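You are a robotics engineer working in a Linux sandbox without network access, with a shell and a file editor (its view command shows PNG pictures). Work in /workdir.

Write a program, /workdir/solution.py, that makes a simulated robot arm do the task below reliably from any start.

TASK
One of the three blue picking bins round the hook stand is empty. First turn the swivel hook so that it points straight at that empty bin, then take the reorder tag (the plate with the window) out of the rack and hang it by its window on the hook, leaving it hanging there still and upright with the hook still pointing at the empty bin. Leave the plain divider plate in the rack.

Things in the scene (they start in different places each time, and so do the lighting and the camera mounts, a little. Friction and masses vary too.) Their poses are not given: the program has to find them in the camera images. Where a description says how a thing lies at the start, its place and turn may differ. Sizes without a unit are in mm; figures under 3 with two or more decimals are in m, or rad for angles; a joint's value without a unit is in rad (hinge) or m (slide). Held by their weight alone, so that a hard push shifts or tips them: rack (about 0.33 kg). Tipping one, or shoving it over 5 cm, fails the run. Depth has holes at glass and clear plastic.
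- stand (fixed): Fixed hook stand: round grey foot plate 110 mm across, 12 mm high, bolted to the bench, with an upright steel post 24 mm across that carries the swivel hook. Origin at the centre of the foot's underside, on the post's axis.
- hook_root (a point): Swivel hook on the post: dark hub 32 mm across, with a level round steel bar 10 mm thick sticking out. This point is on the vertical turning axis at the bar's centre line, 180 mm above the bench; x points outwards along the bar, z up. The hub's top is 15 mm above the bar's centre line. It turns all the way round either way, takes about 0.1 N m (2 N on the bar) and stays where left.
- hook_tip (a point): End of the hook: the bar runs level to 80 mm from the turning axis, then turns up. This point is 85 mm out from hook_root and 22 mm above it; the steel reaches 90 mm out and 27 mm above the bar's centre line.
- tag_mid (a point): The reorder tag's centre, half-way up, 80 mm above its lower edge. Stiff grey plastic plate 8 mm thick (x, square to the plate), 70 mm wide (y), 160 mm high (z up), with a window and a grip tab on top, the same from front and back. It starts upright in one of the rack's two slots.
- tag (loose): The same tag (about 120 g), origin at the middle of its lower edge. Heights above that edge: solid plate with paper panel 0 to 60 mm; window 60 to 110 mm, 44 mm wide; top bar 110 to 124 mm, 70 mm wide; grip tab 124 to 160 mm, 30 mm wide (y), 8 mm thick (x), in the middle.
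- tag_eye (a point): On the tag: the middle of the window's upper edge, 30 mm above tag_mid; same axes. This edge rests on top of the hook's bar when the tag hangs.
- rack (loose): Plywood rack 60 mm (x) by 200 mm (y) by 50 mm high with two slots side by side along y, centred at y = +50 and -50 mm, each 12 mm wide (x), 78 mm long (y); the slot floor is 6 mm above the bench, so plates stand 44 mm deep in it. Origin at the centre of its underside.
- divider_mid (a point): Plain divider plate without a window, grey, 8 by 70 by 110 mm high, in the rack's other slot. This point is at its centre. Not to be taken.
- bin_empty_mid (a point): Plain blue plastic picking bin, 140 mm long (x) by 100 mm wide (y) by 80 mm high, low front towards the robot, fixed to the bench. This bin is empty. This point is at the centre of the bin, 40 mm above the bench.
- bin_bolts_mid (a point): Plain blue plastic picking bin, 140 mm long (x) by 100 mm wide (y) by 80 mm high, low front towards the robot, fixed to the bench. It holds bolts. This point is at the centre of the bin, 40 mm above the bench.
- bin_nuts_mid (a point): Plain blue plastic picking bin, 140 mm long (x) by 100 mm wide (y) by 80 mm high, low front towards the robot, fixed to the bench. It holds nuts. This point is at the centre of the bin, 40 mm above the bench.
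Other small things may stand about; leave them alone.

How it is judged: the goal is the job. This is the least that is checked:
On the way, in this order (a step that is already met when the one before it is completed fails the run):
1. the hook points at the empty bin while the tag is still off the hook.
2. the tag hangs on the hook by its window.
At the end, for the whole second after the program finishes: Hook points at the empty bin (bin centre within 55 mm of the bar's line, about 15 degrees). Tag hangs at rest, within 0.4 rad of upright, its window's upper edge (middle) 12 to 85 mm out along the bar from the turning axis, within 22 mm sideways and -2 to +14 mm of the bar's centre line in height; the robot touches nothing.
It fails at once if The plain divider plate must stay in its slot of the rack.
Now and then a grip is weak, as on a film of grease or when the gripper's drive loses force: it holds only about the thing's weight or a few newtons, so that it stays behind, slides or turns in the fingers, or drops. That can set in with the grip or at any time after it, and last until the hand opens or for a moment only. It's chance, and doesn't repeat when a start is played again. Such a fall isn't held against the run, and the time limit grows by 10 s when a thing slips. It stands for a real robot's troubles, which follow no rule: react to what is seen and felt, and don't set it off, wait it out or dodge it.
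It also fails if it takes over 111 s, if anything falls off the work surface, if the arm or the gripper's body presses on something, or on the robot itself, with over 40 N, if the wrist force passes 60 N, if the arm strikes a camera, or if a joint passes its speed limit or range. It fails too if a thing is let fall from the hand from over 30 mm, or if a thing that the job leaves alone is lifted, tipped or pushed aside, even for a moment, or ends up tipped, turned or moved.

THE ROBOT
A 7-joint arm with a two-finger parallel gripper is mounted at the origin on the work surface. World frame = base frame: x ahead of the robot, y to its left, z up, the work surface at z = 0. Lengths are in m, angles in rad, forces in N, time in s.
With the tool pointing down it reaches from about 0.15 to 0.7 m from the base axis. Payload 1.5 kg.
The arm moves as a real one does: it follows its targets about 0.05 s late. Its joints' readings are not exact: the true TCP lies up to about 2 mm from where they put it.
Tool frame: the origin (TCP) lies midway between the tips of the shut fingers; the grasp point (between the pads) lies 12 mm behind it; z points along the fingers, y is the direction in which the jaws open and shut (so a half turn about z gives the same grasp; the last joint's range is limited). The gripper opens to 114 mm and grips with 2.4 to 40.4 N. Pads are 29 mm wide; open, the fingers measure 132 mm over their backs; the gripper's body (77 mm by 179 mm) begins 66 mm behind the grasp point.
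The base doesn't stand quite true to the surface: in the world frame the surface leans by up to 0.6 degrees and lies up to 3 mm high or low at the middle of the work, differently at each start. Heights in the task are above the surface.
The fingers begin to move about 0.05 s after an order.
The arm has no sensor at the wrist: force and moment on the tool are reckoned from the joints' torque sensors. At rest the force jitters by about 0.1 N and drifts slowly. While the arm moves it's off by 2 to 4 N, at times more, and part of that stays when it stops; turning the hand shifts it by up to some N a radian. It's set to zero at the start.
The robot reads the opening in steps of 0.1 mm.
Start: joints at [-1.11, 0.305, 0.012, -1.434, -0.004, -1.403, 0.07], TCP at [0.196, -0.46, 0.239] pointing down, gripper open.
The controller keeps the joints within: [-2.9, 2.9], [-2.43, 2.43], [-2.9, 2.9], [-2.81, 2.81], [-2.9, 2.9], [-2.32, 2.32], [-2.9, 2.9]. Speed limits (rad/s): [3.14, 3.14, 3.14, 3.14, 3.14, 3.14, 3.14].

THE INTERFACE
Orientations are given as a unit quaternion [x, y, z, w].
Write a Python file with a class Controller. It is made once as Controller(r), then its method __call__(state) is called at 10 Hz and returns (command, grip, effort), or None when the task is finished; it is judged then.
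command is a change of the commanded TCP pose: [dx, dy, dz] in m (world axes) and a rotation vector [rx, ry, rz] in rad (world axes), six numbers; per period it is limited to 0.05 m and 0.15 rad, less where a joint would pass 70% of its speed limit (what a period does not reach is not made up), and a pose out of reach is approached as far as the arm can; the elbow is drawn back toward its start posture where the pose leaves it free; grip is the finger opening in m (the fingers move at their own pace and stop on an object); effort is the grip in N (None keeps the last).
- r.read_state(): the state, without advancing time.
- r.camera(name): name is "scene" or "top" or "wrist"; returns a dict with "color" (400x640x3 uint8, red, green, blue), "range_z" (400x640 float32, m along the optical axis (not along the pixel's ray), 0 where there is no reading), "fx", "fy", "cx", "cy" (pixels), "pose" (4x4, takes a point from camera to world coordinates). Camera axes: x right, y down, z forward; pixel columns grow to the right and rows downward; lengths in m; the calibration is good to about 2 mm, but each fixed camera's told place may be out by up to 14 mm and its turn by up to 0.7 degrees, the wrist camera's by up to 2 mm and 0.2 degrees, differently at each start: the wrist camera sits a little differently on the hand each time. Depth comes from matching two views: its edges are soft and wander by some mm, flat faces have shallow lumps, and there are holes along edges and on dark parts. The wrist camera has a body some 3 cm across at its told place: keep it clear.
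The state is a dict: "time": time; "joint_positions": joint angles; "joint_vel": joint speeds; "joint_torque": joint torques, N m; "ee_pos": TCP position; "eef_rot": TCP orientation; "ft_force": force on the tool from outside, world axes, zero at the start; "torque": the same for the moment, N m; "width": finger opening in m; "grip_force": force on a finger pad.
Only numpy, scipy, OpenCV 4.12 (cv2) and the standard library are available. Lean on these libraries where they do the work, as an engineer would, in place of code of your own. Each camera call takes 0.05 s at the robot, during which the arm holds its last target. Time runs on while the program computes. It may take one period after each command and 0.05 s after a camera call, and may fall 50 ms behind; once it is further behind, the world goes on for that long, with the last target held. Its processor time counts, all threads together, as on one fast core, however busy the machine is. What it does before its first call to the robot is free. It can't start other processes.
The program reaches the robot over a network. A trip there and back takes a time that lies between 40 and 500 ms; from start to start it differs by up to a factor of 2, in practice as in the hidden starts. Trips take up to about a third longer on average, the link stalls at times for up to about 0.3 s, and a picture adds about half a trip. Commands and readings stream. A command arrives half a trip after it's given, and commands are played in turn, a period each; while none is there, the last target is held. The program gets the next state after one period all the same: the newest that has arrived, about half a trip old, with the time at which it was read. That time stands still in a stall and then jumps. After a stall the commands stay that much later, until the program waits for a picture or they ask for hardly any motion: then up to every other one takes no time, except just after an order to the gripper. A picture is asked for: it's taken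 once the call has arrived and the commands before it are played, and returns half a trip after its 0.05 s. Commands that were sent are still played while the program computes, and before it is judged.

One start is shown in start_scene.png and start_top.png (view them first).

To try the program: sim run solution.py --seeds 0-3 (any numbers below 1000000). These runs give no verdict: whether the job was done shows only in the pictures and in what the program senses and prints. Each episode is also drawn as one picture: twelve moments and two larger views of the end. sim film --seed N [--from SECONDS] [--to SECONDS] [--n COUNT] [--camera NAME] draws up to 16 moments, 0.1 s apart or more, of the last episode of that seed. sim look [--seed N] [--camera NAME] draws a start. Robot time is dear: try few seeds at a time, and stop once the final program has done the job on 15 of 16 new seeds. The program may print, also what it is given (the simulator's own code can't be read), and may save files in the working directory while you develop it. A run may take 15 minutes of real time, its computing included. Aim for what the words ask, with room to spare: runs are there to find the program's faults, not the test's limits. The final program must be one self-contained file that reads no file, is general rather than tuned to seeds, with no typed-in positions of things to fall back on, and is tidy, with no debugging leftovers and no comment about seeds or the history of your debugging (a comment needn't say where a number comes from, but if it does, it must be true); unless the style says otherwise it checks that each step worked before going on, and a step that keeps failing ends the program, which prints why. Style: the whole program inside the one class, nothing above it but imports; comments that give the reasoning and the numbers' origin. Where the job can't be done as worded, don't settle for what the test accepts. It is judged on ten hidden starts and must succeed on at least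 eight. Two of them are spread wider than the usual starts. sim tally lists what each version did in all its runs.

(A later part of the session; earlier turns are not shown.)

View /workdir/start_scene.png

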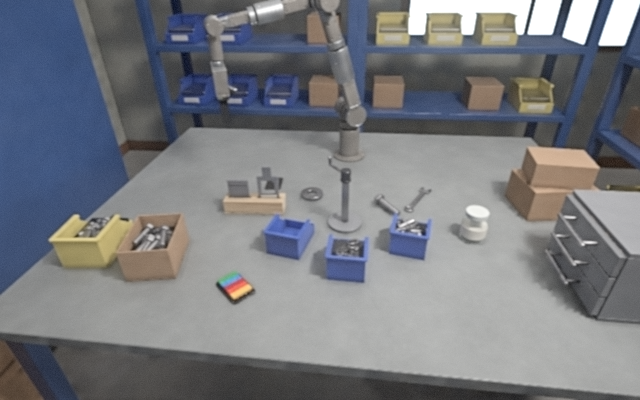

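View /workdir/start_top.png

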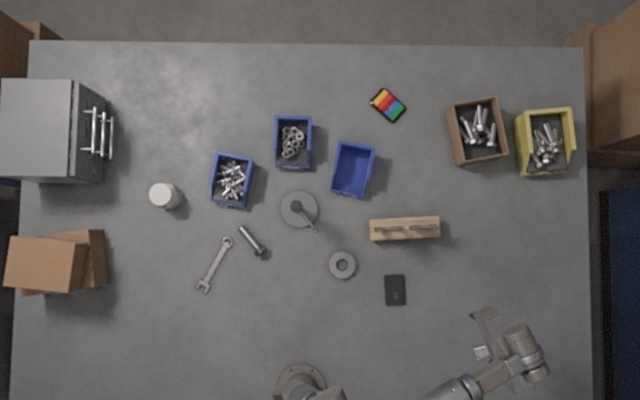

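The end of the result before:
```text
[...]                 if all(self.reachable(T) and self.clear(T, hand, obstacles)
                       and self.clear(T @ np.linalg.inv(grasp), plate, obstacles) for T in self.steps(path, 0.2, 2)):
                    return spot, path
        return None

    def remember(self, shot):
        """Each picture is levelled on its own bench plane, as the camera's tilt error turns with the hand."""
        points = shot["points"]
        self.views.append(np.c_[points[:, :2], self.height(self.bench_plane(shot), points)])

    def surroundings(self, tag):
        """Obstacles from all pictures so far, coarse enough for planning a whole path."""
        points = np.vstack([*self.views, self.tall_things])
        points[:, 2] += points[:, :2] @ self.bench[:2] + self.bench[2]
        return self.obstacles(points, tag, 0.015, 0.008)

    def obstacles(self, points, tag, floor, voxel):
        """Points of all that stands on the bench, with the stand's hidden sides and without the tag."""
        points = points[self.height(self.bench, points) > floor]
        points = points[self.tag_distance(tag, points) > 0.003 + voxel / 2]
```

```bash
cd /workdir && sed -n 296,362p solution.py
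```

```bash
cd /workdir && sed -n 620,900p solution.py
```

```bash
cd /workdir && sed -n 900,1130p solution.py
```

View /workdir/pics/part_2_2000.png

```text
            if self.tilt(grasp) < np.pi - 0.3:      # swung too far between the pads
                break
            ready = self.eye_at(self.THREAD_FROM, self.THREAD_EYE, grasp)
            if np.linalg.norm((ready - self.target)[:3, 3]) > 0.02:
                continue
            # Level until the tag is 10 mm past the upturned end, then part of the way down.
            path = [(0.106, self.THREAD_EYE), (0.062, self.THREAD_EYE), (self.HANG_AT, 0.025)]
            yield from self.move(*(self.eye_at(*eye, grasp) for eye in path), speed=0.06, force=10, carrying=True)
            shot, grasp = yield from self.regard(grasp)
            if grasp is None:
                return None
            tag = shot["tool"] @ np.linalg.inv(grasp)
            self.refine_hook(shot, tag)
            if self.on_hook(tag) and self.eye_on_hook(tag)[0] < 0.07 and self.tilt(tag) < 0.35:
                return grasp
            self.say("the window missed the hook: backing out")
            yield from self.move(self.lifted(self.target, ready[2, 3] - self.target[2, 3]), ready,
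                                 speed=0.06, force=20, carrying=True)
        self.say("the tag cannot be threaded as it is held")
        plan = self.plan_standing(self.target, grasp, self.surroundings(self.target @ np.linalg.inv(grasp)))
        if plan is None:
            raise RuntimeError("there is no bare place within reach to stand the tag")
        yield from self.stand_up(grasp, *plan)
        return None

    def carry(self, goal):
        """Takes the held tag to a pose in front of the hook."""
        if np.linalg.norm((goal - self.target)[:2, 3]) < 0.04:
            yield from self.move(goal, speed=0.1, carrying=True)
            return
        # 20 mm higher, the tag's lower edge (127 mm) passes over the divider (116 mm) and the bins.
        # The first 40 mm, straight up, take it out of the slot.
        start = self.drawn_in(self.raised(goal[2, 3] + 0.02))
        clear = self.raised(min(self.target[2, 3] + 0.04, start[2, 3]))
        if (yield from self.move(clear, start, speed=0.2, carrying=True)):
            yield from self.move(*self.round_post(start, goal), goal, speed=0.25, carrying=True)

    def round_post(self, start, end):
        """The shortest reachable path, at the start's height, that keeps 15 mm outside the end's circle."""
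        a, b, root = self.coordinates(start), self.coordinates(end), self.hook[:3, 3]
        radius = np.linalg.norm((b[:3] - root)[:2]) + 0.015
        first = self.heading(a[:3] - root)
        tangent = np.arccos(min(1.0, radius / np.linalg.norm((a[:3] - root)[:2])))
        short_way = self.wrap(self.heading(b[:3] - root) - first)
        paths = []
        for sweep in (short_way, short_way - np.copysign(2 * np.pi, short_way)):
            angles = first + np.sign(sweep) * np.linspace(min(tangent, abs(sweep)), abs(sweep), 12)
            places = np.array([a[:2], *(root[:2] + radius * self.ray(angle)[:2] for angle in angles)])
            way = np.cumsum(np.linalg.norm(np.diff(places, axis=0), axis=1)) + 1e-6
            paths.append([self.from_coordinates(np.r_[place, a[2], a[3:] + share * (b - a)[3:]])
                          for place, share in zip(places[1:], way / way[-1])])
        return min(paths, key=lambda path: not all(map(self.reachable, path[:-3])))

    def regard(self, grasp, floor=0.09):
        """Measures how the tag lies in the hand now. The grasp is None if the tag is gone."""
        for _ in range(3):
            if not self.holding():
                self.say("the tag has slipped out of the hand")
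                return None, None
            shot = yield from self.look()
            if self.holding() and self.edge_on(grasp):
                return shot, grasp
            if self.holding():
                tag = self.tag_in_hand(shot, grasp, floor)
                if tag is not None:
                    return shot, self.grasp_on(shot, tag)
        raise RuntimeError("the hand holds something that does not look like the tag")
```

```text
        points = points[self.tag_distance(tag, points) > 0.003 + voxel / 2]
        # The hook may have turned since the pictures were taken, so its model takes its place.
        p = self.local(self.hook, points)
        points = self.voxels(points[(np.hypot(p[:, 0], p[:, 1]) > 0.11) | (p[:, 2] < -0.06)], voxel)
        post = [self.ray(a) * (0.016 if z > -0.017 else 0.012) + [0, 0, z]
                for a in np.arange(12) * np.pi / 6 for z in np.arange(0.015, -0.17, -0.005)]
        bar = [(x, y, z) for x in np.arange(0.016, 0.091, 0.004) for y in (-0.005, 0.005)
               for z in (-0.005, 0.005, 0.027 if x > 0.075 else 0)]
        return np.vstack([points, self.world(self.hook, post), self.world(self.hook, bar)])

    def hand_parts(self, shut, opening):
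        """Boxes round the hand in tool axes, as (centre, half size, clearance wanted).

        Fingers, their carriages and the body's lower end are as the wrist camera's depth shows
        them; further up, out of its sight, the task's sizes and a guess for the wrist are used.
        """
        inner, outer = shut / 2, opening / 2 + 0.010
        fingers = [((0, side * (inner + outer) / 2, -0.04), (self.HALF_PAD, (outer - inner) / 2, 0.04), 0.0)
                   for side in (-1, 1)]
        carriages = ((0, 0, -0.089), (0.021, outer + 0.02, 0.008), 0.003)
        body = ((0, 0, -0.145), (0.024, 0.090, 0.050), 0.005)
        flange = ((0, 0, -0.155), (0.039, 0.039, 0.045), 0.005)
        camera = ((0.05, 0, -0.17), (0.035, 0.025, 0.025), 0.015)
        wrist = ((0, 0, -0.29), (0.055, 0.055, 0.09), 0.015)
        return [*fingers, carriages, body, flange, camera, wrist]

    def clear(self, T, parts, obstacles):
        """Whether boxes at a pose keep off the bench and the obstacles; up to two stray points are noise."""
        p = self.local(T, obstacles)
        for centre, half, margin in parts:
            lowest = self.height(self.bench, self.world(T, centre)) - np.abs(T[2, :3]) @ half
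            if lowest < margin - 0.0015:
                return False
            inside = p[np.abs(p[:, 2] - centre[2]) < half[2] + margin, :2]
            if (np.abs(inside - centre[:2]) < np.add(half[:2], margin)).all(axis=1).sum() > 2:
                return False
        return True

    # ------------------------------------------------------------------- vision

    def picture(self, name):
        shot = self.robot.camera(name)
        self.state = self.robot.read_state()
        if name == "wrist":
            # The arm may still be settling by a few mm, so the tool's pose is taken from the picture's.
            shot["tool"] = shot["pose"] @ np.linalg.inv(self.mount)
            shot["pose"] = shot["tool"] @ self.pose(-self.camera_error) @ self.mount
        z = shot["range_z"]
        v, u = np.indices(z.shape, np.float32)
        rays = np.dstack([(u - shot["cx"]) / shot["fx"] * z, (v - shot["cy"]) / shot["fy"] * z, z])
        shot["xyz"] = self.world(shot["pose"], rays)
        shot["valid"] = z > 0
        shot["hsv"] = cv2.cvtColor(shot["color"], cv2.COLOR_RGB2HSV)
        return shot

    def look(self):
        """A wrist picture after a pause, without the hand and the smear along depth edges.

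        A picture is taken only after all commands are played, so this is also the moment to set
        the target back to where the tool really is.
        """
        yield from self.wait(0.4)
        shot = self.picture("wrist")
        self.target = self.tool()
        z, kernel = shot["range_z"], np.ones((3, 3), np.uint8)
        step = cv2.dilate(z, kernel) - cv2.erode(np.where(shot["valid"], z, np.float32(9)), kernel)
        x, y, z = np.moveaxis(self.local(shot["tool"], shot["xyz"]), 2, 0)
        body = (z < -0.055) & (np.abs(x) < 0.06)
        fingers = (z < 0.007) & (np.abs(x) < 0.022)
        if self.jaws == 0:
            fingers &= np.abs(y) > self.state["width"] / 2 - 0.005      # keep what is held between them
        shot["valid"] &= (step < 0.010) & ~body & ~fingers
        shot["points"] = shot["xyz"][shot["valid"]]
        # What might be the tag. It mirrors a little of its surroundings, so colour rules a point out
        # only at the heights of the bins (80 mm) and of the rack (50 mm).
        height = shot["xyz"][..., 2]
        bins, rack = self.blue(shot, 95) & (height < 0.09), self.wood(shot, 65) & (height < 0.06)
        shot["grey"] = shot["valid"] & ~bins & ~rack
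        return shot

    def look_from(self, view, jaws=0.0):
        """Rises, straight up while among the bins, goes to a view and takes a picture there."""
        yield from self.travel(self.raised(0.14), self.drawn_in(self.raised(self.SAFE_HEIGHT)), speed=0.25)
        self.jaws = jaws
        yield from self.travel(self.drawn_in(view))
        return (yield from self.look())

    def calibrate_on_fingers(self, shot):
        """The shut fingers, whose place is known, show by how much the camera is out across the tool axis."""
        p = self.local(shot["tool"], shot["xyz"][shot["range_z"] > 0])
        p = p[(np.abs(p[:, 2] + 0.025) < 0.02) & (np.abs(p[:, 1]) < 0.02) & (np.abs(p[:, 0] - self.HALF_PAD) < 0.006)]
        if len(p) > 300 and self.state["width"] < 0.003:
            self.camera_error += [np.median(p[:, 0]) - self.HALF_PAD, np.percentile(p[:, 1], [3, 97]).mean(), 0]

    @staticmethod
    def blue(shot, saturation):
        return cv2.inRange(shot["hsv"], (100, saturation, 15), (130, 255, 255)) > 0

    @staticmethod
    def wood(shot, saturation):
        return cv2.inRange(shot["hsv"], (5, saturation, 40), (30, 255, 255)) > 0

    def bench_plane(self, shot):
        """The bench as z = a x + b y + c, fitted in ever narrower bands to shed what lies on it."""
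        p = shot["xyz"][shot["valid"]]
        p = self.thin(p[(np.abs(p[:, 2]) < 0.05) & (np.hypot(p[:, 0], p[:, 1]) < 0.9) & (p[:, 0] > 0.1)], 4000)
        terms = np.c_[p[:, :2], np.ones(len(p))]
        plane = np.array([0, 0, np.median(p[:, 2])])
        for band in (0.015, 0.008, 0.005, 0.003):
            near = np.abs(terms @ plane - p[:, 2]) < band
            plane = np.linalg.lstsq(terms[near], p[near, 2], rcond=None)[0]
        return plane

    @staticmethod
    def blobs(shot, mask, least=8):
        labels, _ = ndimage.label(mask & shot["valid"], np.ones((3, 3)))
        for index, window in enumerate(ndimage.find_objects(labels), 1):
            member = labels[window] == index
            if member.sum() >= least:
                yield shot["xyz"][window][member]

    def find_empty_bin(self, shot):
        """Only the empty bin shows its floor, so only it holds a blue disc 50 mm across."""
        xyz, valid = shot["xyz"], shot["valid"]
        height = self.height(self.bench_plane(shot), xyz)
        on_bench = valid & (np.abs(height - 0.04) < 0.06) & (np.hypot(xyz[..., 0], xyz[..., 1]) < 1.05)
        # Glare can take the floor's saturation down to about 70 of 255; the bench's is far lower.
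        blue = self.blue(shot, 55) & (cv2.dilate(on_bench.astype(np.uint8), np.ones((9, 9), np.uint8)) > 0)
        inside = cv2.distanceTransform(blue.astype(np.uint8), cv2.DIST_L2, 5)
        pixel = shot["pose"][2, 3] / shot["fx"]
        labels, count = ndimage.label(inside > 0.025 / pixel)
        if count == 0:
            return None
        core = labels == labels.flat[np.argmax(inside)]
        near = cv2.distanceTransform((~core).astype(np.uint8), cv2.DIST_L2, 5) < 0.033 / pixel
        # The walls alone: at the rim the colour bleeds onto the bench behind.
        walls = xyz[near & blue & on_bench & (height > 0.015)]
        if len(walls) < 50:
            return None
        centre, long, short, _ = self.rectangle(walls)
        return centre if abs(long - 0.14) < 0.05 and abs(short - 0.10) < 0.05 else None

    def find_post(self, shot, bin_centre):
        """The stand is the one slim thing near the bins that is about 0.2 m high."""
        plane = self.bench_plane(shot)
        best = []
        for points in self.blobs(shot, self.height(plane, shot["xyz"]) > 0.13):
            centre, long, _, _ = self.rectangle(points)
            top = self.height(plane, points).max()
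            if long < 0.14 and 0.17 < top < 0.23 and np.linalg.norm(centre - bin_centre) < 0.33:
                best = max(best, points, key=len)
        return np.r_[np.median(best[:, :2], axis=0), 0] if len(best) else None

    def find_rack(self, shot):
        """The wood-coloured top, 50 mm up, whose outline is nearest to 200 by 60 mm."""
        height = self.height(self.bench_plane(shot), shot["xyz"])
        found = []
        for points in self.blobs(shot, self.wood(shot, 30) & (height > 0.03) & (height < 0.075)):
            centre, long, short, angle = self.rectangle(points)
            if np.linalg.norm(centre) < 0.8:
                found.append((abs(long - 0.2) + abs(short - 0.06), *centre, angle))
        if not found or min(found)[0] > 0.05:
            return None
        _, *centre, angle = min(found)
        return self.pose(centre, angle + np.pi / 2)

    def fit(self, start, residuals, freedoms):
        """Moves a pose (x, y, z, yaw, pitch, roll: the first few) onto the points.

        Returns the pose and the share of the points that lie within 2 mm of the shape.
        """
        def moved(x):
            return start @ self.pose(x[:3], *x[3:])

        result = least_squares(lambda x: residuals(moved(x)), np.zeros(freedoms), loss="soft_l1", f_scale=0.001,
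                               x_scale=np.repeat([0.005, 0.075], 3)[:freedoms], max_nfev=25, ftol=1e-3)
        return moved(result.x), np.mean(np.abs(result.fun) < 0.002)

    def fit_hook(self, points, start, anchor=0.0):
        """The anchor holds the hub near its start, for pictures in which little of it shows."""
        p = self.local(start, points)
        points = self.thin(points[(np.hypot(p[:, 0], p[:, 1]) < 0.1) & (np.abs(p[:, 2] - 0.008) < 0.025)])
        if len(points) < 60:
            return None
        hook, share = self.fit(start, lambda T: np.r_[self.hook_distance(T, points), anchor * (T - start)[:3, 3]], 4)
        return hook if share > 0.6 else None

    def find_hook(self, points, near):
        """The hub is the densest patch at the height of its top; the bar is what sticks out of it."""
        height = self.height(self.bench, points)
        points = points[(height > 0.172) & (height < 0.215) & (np.linalg.norm((points - near)[:, :2], axis=1) < 0.16)]
        cap = self.thin(points[np.abs(self.height(self.bench, points) - 0.195) < 0.004], 300)
        if len(cap) < 30:
            return None
        close = np.linalg.norm(cap[:, None] - cap, axis=2) < 0.02
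        hub = cap[close[close.sum(axis=1).argmax()]].mean(axis=0)
        out = np.linalg.norm((points - hub)[:, :2], axis=1)
        bar = points[(out > 0.03) & (out < 0.095)]
        if len(bar) < 30 or np.sum(np.abs(out - 0.08) < 0.015) < 10:
            return None
        return self.fit_hook(points, self.pose(hub - [0, 0, 0.015], self.heading(np.median(bar, axis=0) - hub)))

    def refine_hook(self, shot, tag):
        """Measures the bar in the same picture as the held tag, so that the camera's error cancels."""
        hook = self.fit_hook(self.without_tag(shot["points"], tag), self.hook, anchor=2.0)
        self.hook = self.hook if hook is None else hook

    def without_tag(self, points, tag):
        points = points[self.height(self.bench, points) > 0.15]
        return points[self.tag_distance(tag, points) > 0.006]

    def fit_tag(self, shot, points, start, least_share=0.75):
        """Fits the tag to points. Only the face towards the camera counts, as the other cannot be seen."""
        points = self.thin(points[self.hook_distance(self.hook, points) > 0.004])
        if len(points) < 100:
            return None
        side = np.sign(self.local(start, shot["pose"][:3, 3])[0])

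        def residuals(eye):
            x, y, z = self.local(eye, points).T
            return self.box(side * x - 0.004, self.tag_outline(y, z + self.EYE))

        eye, share = self.fit(start @ self.pose((0, 0, self.EYE)), residuals, 6)
        tag = eye @ self.pose((0, 0, -self.EYE))
        return tag if share > least_share and self.tag_shows(shot, tag) else None

    def tag_shows(self, shot, tag):
        """Whether the picture has a surface where this pose puts the tag, and does not see through it."""
        side = np.sign(self.local(tag, shot["pose"][:3, 3])[0])
        y, z = np.mgrid[-0.032:0.033:0.004, 0.003:0.16:0.004].reshape(2, -1)
        face = np.c_[np.full(len(y), side * 0.004), y, z][self.tag_outline(y, z) < -0.002]
        seen, valid, beyond = self.seen_at(shot, self.world(tag, face))
        there = valid & (self.tag_distance(tag, seen) < 0.003)
        missing = valid & ~there & (beyond > 0.004)
        return there.mean() > 0.1 and missing.sum() < 0.2 * there.sum()

    def seen_at(self, shot, points):
        """What the pixel of each point shows, whether that is a reading, and how much further off it is."""
        x, y, z = self.local(shot["pose"], points).T
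        u, v = np.rint([x / z * shot["fx"] + shot["cx"], y / z * shot["fy"] + shot["cy"]]).astype(int)
        rows, columns = shot["valid"].shape
        within = (z > 0) & (u >= 0) & (u < columns) & (v >= 0) & (v < rows)
        u, v = u * within, v * within
        return shot["xyz"][v, u], within & shot["valid"][v, u], shot["range_z"][v, u] - z

    def refine_tag(self, shot, tag):
        """Fits the tag near a pose; None if it is not there within several mm."""
        points = shot["xyz"][shot["grey"]]
        points = points[(np.abs(self.local(tag, points) - [0, 0, 0.08]) < [0.014, 0.043, 0.088]).all(axis=1)]
        points = points[self.height(self.bench, points) > 0.005]
        for gate in (0.008, 0.004):
            tag = self.fit_tag(shot, points[self.tag_distance(tag, points) < gate], tag, 0.6)
            if tag is None:
                break
        return tag

    def tag_in_hand(self, shot, grasp, floor):
        """Fits the held tag, allowing for its having slid down or swung between the pads."""
        points = shot["points"]
        x, y, z = self.local(shot["tool"], points).T
        points = points[(np.abs(y) < 0.075) & (np.hypot(x, z) < 0.17) & (self.height(self.bench, points) > floor)]
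        post = np.linalg.norm((points - self.hook[:3, 3])[:, :2], axis=1) < 0.02
        points = points[~post]
        for swing in (0, 0.3, -0.3, 0.7, -0.7):
            for slide in (0, 0.015):
                start = self.lifted(shot["tool"] @ self.pose(pitch=swing) @ np.linalg.inv(grasp), -slide)
                tag = self.fit_tag(shot, points[self.tag_distance(start, points) < 0.02], start)
                if tag is not None:
                    return tag
        return None

    def find_upright_tag(self, shot):
        """A tag that stands or hangs: a slim thing whose top is higher than the divider's."""
        height = self.height(self.bench, shot["xyz"])
        high = shot["valid"] & (height > 0.135) & (height < 0.27)
        high[high] = self.hook_distance(self.hook, shot["xyz"][high]) > 0.006
        upper = shot["xyz"][shot["grey"] & (height > 0.06)]
        for blob in sorted(self.blobs(shot, high, 40), key=len, reverse=True):
            if self.rectangle(blob)[1] > 0.1:
                continue
            top = np.percentile(blob[:, 2], 95)
```

```text
            top = np.percentile(blob[:, 2], 95)
            tab = np.median(blob[blob[:, 2] > top - 0.01], axis=0)
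            below = (np.linalg.norm((upper - tab)[:, :2], axis=1) < 0.045) & (np.abs(top - upper[:, 2] - 0.045) < 0.05)
            points = upper[below]
            points = points[self.hook_distance(self.hook, points) > 0.006]
            if len(points) < 100:
                continue
            along = np.linalg.eigh(np.cov(points[:, :2].T))[1][:, 1]
            start = self.pose((*tab[:2], top - self.TAG_HEIGHT), self.heading(along) + np.pi / 2)
            tag = self.fit_tag(shot, points, start)
            if tag is not None:
                return tag
        return None

    def find_lying_tag(self, shot):
        """A tag in any pose: its outline is sought in every flat grey patch above the bench."""
        height = self.height(self.bench, shot["xyz"])
        points = self.voxels(shot["xyz"][shot["grey"] & (height > 0.005) & (height < 0.25)], 0.003)
        if len(points) < 200:
            return None
        tree, unused, matches = cKDTree(points), np.ones(len(points), bool), []
        for index in np.random.default_rng(0).permutation(len(points))[:300]:
            patch = points[tree.query_ball_point(points[index], 0.013)]
            if not unused[index] or len(patch) < 35 or np.linalg.eigvalsh(np.cov(patch.T))[0] > 0.0012 ** 2:
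                continue
            for reach in (0.03, 0.06, 0.1):
                centre, axes = patch.mean(axis=0), np.linalg.eigh(np.cov(patch.T))[1]
                offsets = points - centre
                flat = (np.abs(offsets @ axes[:, 0]) < 0.002) & (np.linalg.norm(offsets, axis=1) < reach)
                patch = points[flat]
            unused &= ~flat
            if len(patch) > 250 and len(matches) < 20:      # a third of the tag's face
                matches.append(self.match_outline(shot, points[index], patch))
        for score, tag in sorted(matches, key=lambda match: -match[0])[:3]:
            tag = self.refine_tag(shot, tag) if score > 0.45 else None
            if tag is not None:
                return tag
        return None

    def match_outline(self, shot, near, patch):
        """The best pose of the tag with its face in a patch's plane, and a score of at most 1."""
        cell, centre, axes = self.CELL, patch.mean(axis=0), np.linalg.eigh(np.cov(patch.T))[1]
        normal = axes[:, 0] * np.sign(axes[:, 0] @ (shot["pose"][:3, 3] - centre))
        plane = self.pose(near - normal * ((near - centre) @ normal))
        plane[:3, :3] = np.c_[normal, axes[:, 2], np.cross(normal, axes[:, 2])]
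        # +1 where the plane is seen, -1 where the camera sees through it, 0 where it is hidden.
        grid = np.mgrid[-64:65, -64:65].reshape(2, -1).T * cell
        seen, valid, _ = self.seen_at(shot, self.world(plane, np.c_[np.zeros(len(grid)), grid]))
        offset = self.local(plane, seen)[:, 0]
        evidence = (valid * (1.0 * (np.abs(offset) < 0.002) - (offset < -0.0035))).reshape(129, 129).astype(np.float32)
        best = (-np.inf, None)
        for angle, template in self.templates:
            _, score, _, (column, row) = cv2.minMaxLoc(cv2.matchTemplate(evidence, template, cv2.TM_CCORR))
            if score > best[0]:
                best = (score, ((-0.004, (row - 32) * cell, (column - 32) * cell), 0, 0, angle))
        return best[0], plane @ self.pose(*best[1]) @ self.pose((0, 0, -self.TAG_HEIGHT / 2))

    def outline_templates(self):
        """The tag's face at every 6 deg: half the weight on the plate, half against its window and rim."""
        a, b = np.mgrid[-32:33, -32:33] * self.CELL
        for angle in np.radians(np.arange(0, 360, 6)):
            cos, sin = np.cos(angle), np.sin(angle)
            distance = self.tag_outline(a * cos + b * sin, b * cos - a * sin + self.TAG_HEIGHT / 2)
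            plate, rim = distance < -0.001, (distance > 0.002) & (distance < 0.012)
            yield angle, (plate / plate.sum() - rim / rim.sum()).astype(np.float32) / 2

    # ------------------------------------------------------------------- motion

    def tool(self):
        T = self.pose(self.state["ee_pos"])
        T[:3, :3] = Rotation.from_quat(self.state["eef_rot"]).as_matrix()
        return T

    def holding(self):
        return self.state["width"] > self.THICKNESS / 2

    def posture(self, T):
        """Base angle, elbow bend and the three wrist angles for a tool pose, with the elbow straight up."""
        x, y, z = T[:3, 3] - self.HAND * T[:3, 2]
        azimuth, out, up = np.arctan2(y, x), np.hypot(x, y), z - self.SHOULDER
        upper, fore = self.UPPER_ARM, self.FOREARM
        elbow = np.arccos(np.clip((out ** 2 + up ** 2 - upper ** 2 - fore ** 2) / (2 * upper * fore), -1, 1))
        slope = np.arctan2(out, up) + np.arctan2(upper * np.sin(elbow), fore + upper * np.cos(elbow))
        wrist = self.pose(yaw=azimuth, pitch=slope)[:3, :3].T @ T[:3, :3]
        return np.array([azimuth, elbow, np.arctan2(wrist[1, 2], wrist[0, 2]), np.arccos(np.clip(wrist[2, 2], -1, 1)),
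                         np.arctan2(-wrist[2, 1], wrist[2, 0])])

    def reachable(self, T):
        """Inside the joints' ranges with a margin, away from a straight wrist or arm, and off the base."""
        azimuth, elbow, swivel, bend, spin = self.posture(T)
        return (abs(azimuth) < 2.0 and 0.45 < elbow < 2.5 and abs(swivel) < 2.0 and 0.5 < bend < 2.15
                and abs(spin) < 2.7 and np.linalg.norm((T[:3, 3] - self.HAND * T[:3, 2])[:2]) > 0.2)

    def drawn_in(self, T):
        """The pose, moved towards the base as far as it takes to keep the elbow bent."""
        while self.posture(T)[1] < 0.55:
            T = self.pose(-0.005 * self.ray(self.posture(T)[0])) @ T
        return T

    def coordinates(self, T):
        """Position, swing from straight down and yaw, in which paths are straight lines.

        Of the yaws a full turn apart it takes the one that the last joint can get to.
        """
        axis = np.array([T[1, 2], -T[0, 2], 0])
        swing = axis * np.arctan2(np.linalg.norm(axis), -T[2, 2]) / (np.linalg.norm(axis) + 1e-12)
        yaw = self.heading(cv2.Rodrigues(swing)[0].T @ T[:3, 0])
        azimuth, _, _, _, spin = self.posture(T)
        return np.r_[T[:3, 3], swing[:2], azimuth - spin + self.wrap(yaw - azimuth + spin)]

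    def from_coordinates(self, c):
        T = self.down(c[:3], c[5])
        T[:3, :3] = cv2.Rodrigues(np.array([c[3], c[4], 0.0]))[0] @ T[:3, :3]
        return T

    def steps(self, poses, speed, turn):
        """One pose per period along a path, taking three periods to gather speed and three to stop."""
        path = np.array([self.coordinates(T) for T in poses])
        legs, joints = np.diff(path, axis=0), np.diff([self.posture(T) for T in poses], axis=0)
        seconds = np.max([np.linalg.norm(legs[:, :3], axis=1) / speed, np.linalg.norm(legs[:, 3:], axis=1) / turn,
                          np.abs(joints).max(axis=1) / (1.2 * turn)], axis=0)
        marks = np.r_[0, np.cumsum(seconds + 1e-9)]
        count = np.arange(1, int(np.ceil(marks[-1] * 10)) + 4) if marks[-1] > 0.005 else np.ones(1)
        pace = np.minimum(np.minimum(count, count[::-1]), 4)
        for mark in np.cumsum(pace) / pace.sum() * marks[-1]:
            yield self.from_coordinates([np.interp(mark, marks, column) for column in path.T])

    def move(self, *poses, speed=0.35, turn=1.1, force=20.0, carrying=False):
        """Follows a path. Stops, and returns False, if the force changes too much or the tag is gone."""
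        rest = self.state["ft_force"]
        for goal in self.steps([self.target, *poses], speed, turn):
            # What passes 0.22 rad a period on a joint is cut off and not made up: split such steps.
            change = np.abs(self.wrap(self.posture(goal) - self.posture(self.target))).max()
            parts = int(np.clip(np.ceil(change / 0.16), 1, 4))
            spin = Rotation.from_matrix(goal[:3, :3] @ self.target[:3, :3].T).as_rotvec() / parts
            shift = (goal - self.target)[:3, 3] / parts
            for _ in range(parts):
                if np.linalg.norm(self.state["ft_force"] - rest) > force or (carrying and not self.holding()):
                    return False
                turned = cv2.Rodrigues(spin)[0] @ self.target[:3, :3]
                self.target = self.pose(self.target[:3, 3] + shift)
                self.target[:3, :3] = turned
                yield np.r_[shift, spin]
        return True

    def travel(self, *poses, **limits):
        if not (yield from self.move(*poses, force=25.0, **limits)):
            raise RuntimeError("the hand met something on a path that should be free")

    @staticmethod
    def wait(seconds):
        for _ in range(round(seconds * 10)):
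            yield np.zeros(6)

    def raised(self, height):
        return self.above(self.target, height)

    def above(self, T, height):
        return self.lifted(T, max(0.0, height - T[2, 3]))

    def lifted(self, T, distance):
        return self.pose((0, 0, distance)) @ T

    def backed(self, tool, distance):
        return tool @ self.pose((0, 0, -distance))

    def outward(self, tag, limit):
        """The tag is the same from front and back: turn it if its x is further than this from outwards."""
        turned = abs(self.wrap(self.heading(tag[:3, 0]) - self.heading(tag[:3, 3]))) > limit
        return tag @ self.pose(yaw=np.pi) if turned else tag

    # ----------------------------------------------------------------- geometry

    def tag_outline(self, y, z):
        """Signed distance from the outline of the tag's face."""
        y = np.abs(y)
        plate = self.box(y - self.TAG_WIDTH / 2, np.abs(z - 0.062) - 0.062)
        tab = self.box(y - self.TAB_WIDTH / 2, np.abs(z - 0.100) - 0.060)
        window = self.box(y - 0.022, np.abs(z - 0.085) - 0.025)
        return np.maximum(np.minimum(plate, tab), -window)

    def tag_distance(self, tag, points):
        x, y, z = self.local(tag, points).T
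        return self.box(np.abs(x) - 0.004, self.tag_outline(y, z))

    def hook_distance(self, hook, points):
        """Signed distance from the hub (taken down to the bench), the bar and its upturned end."""
        p = self.local(hook, points)
        distance = self.box(np.hypot(p[:, 0], p[:, 1]) - 0.016, p[:, 2] - 0.015)
        for start, span in np.array([[[0, 0, 0], [0.080, 0, 0]], [[0.080, 0, 0], [0.005, 0, 0.022]]]):
            along = np.clip((p - start) @ span / (span @ span), 0, 1)
            distance = np.minimum(distance, np.linalg.norm(p - start - along[:, None] * span, axis=1) - self.BAR_RADIUS)
        return distance

    @staticmethod
    def box(*excess):
        """Signed distance from a box, given how far a point is outside each pair of its faces."""
        excess = np.array(excess)
        return np.sqrt((np.maximum(excess, 0) ** 2).sum(axis=0)) + np.minimum(excess.max(axis=0), 0)

    def rectangle(self, points):
        """Centre, length, width and direction of the least rectangle round all but stray points, from above."""
        angles = np.radians(np.arange(0, 180, 2))
        axes = np.array([np.cos(angles), np.sin(angles)])
        low, high = np.percentile(self.thin(points, 1500)[:, :2] @ axes, [1, 99], axis=0)
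        size = high - low
        square = np.roll(size, 45)
        long = np.argmin(np.where(size >= square, size * square, np.inf))
        sides = [long, (long + 45) % 90]
        return np.r_[axes[:, sides] @ (low + high)[sides] / 2, 0], size[long], square[long], angles[long]

    @staticmethod
    def voxels(points, size):
        keys = np.floor(points / size).astype(np.int64) @ [1 << 32, 1 << 16, 1]
        return points[np.unique(keys, return_index=True)[1]]

    @staticmethod
    def thin(points, count=700):
        return points[::len(points) // count + 1]

    @staticmethod
    def height(plane, points):
        return points[..., 2] - points[..., :2] @ plane[:2] - plane[2]

    @staticmethod
    def pose(position=(0, 0, 0), yaw=0.0, pitch=0.0, roll=0.0):
        T = np.eye(4)
        T[:3, :3] = Rotation.from_euler("ZYX", [yaw, pitch, roll]).as_matrix()
        T[:3, 3] = position
        return T
```

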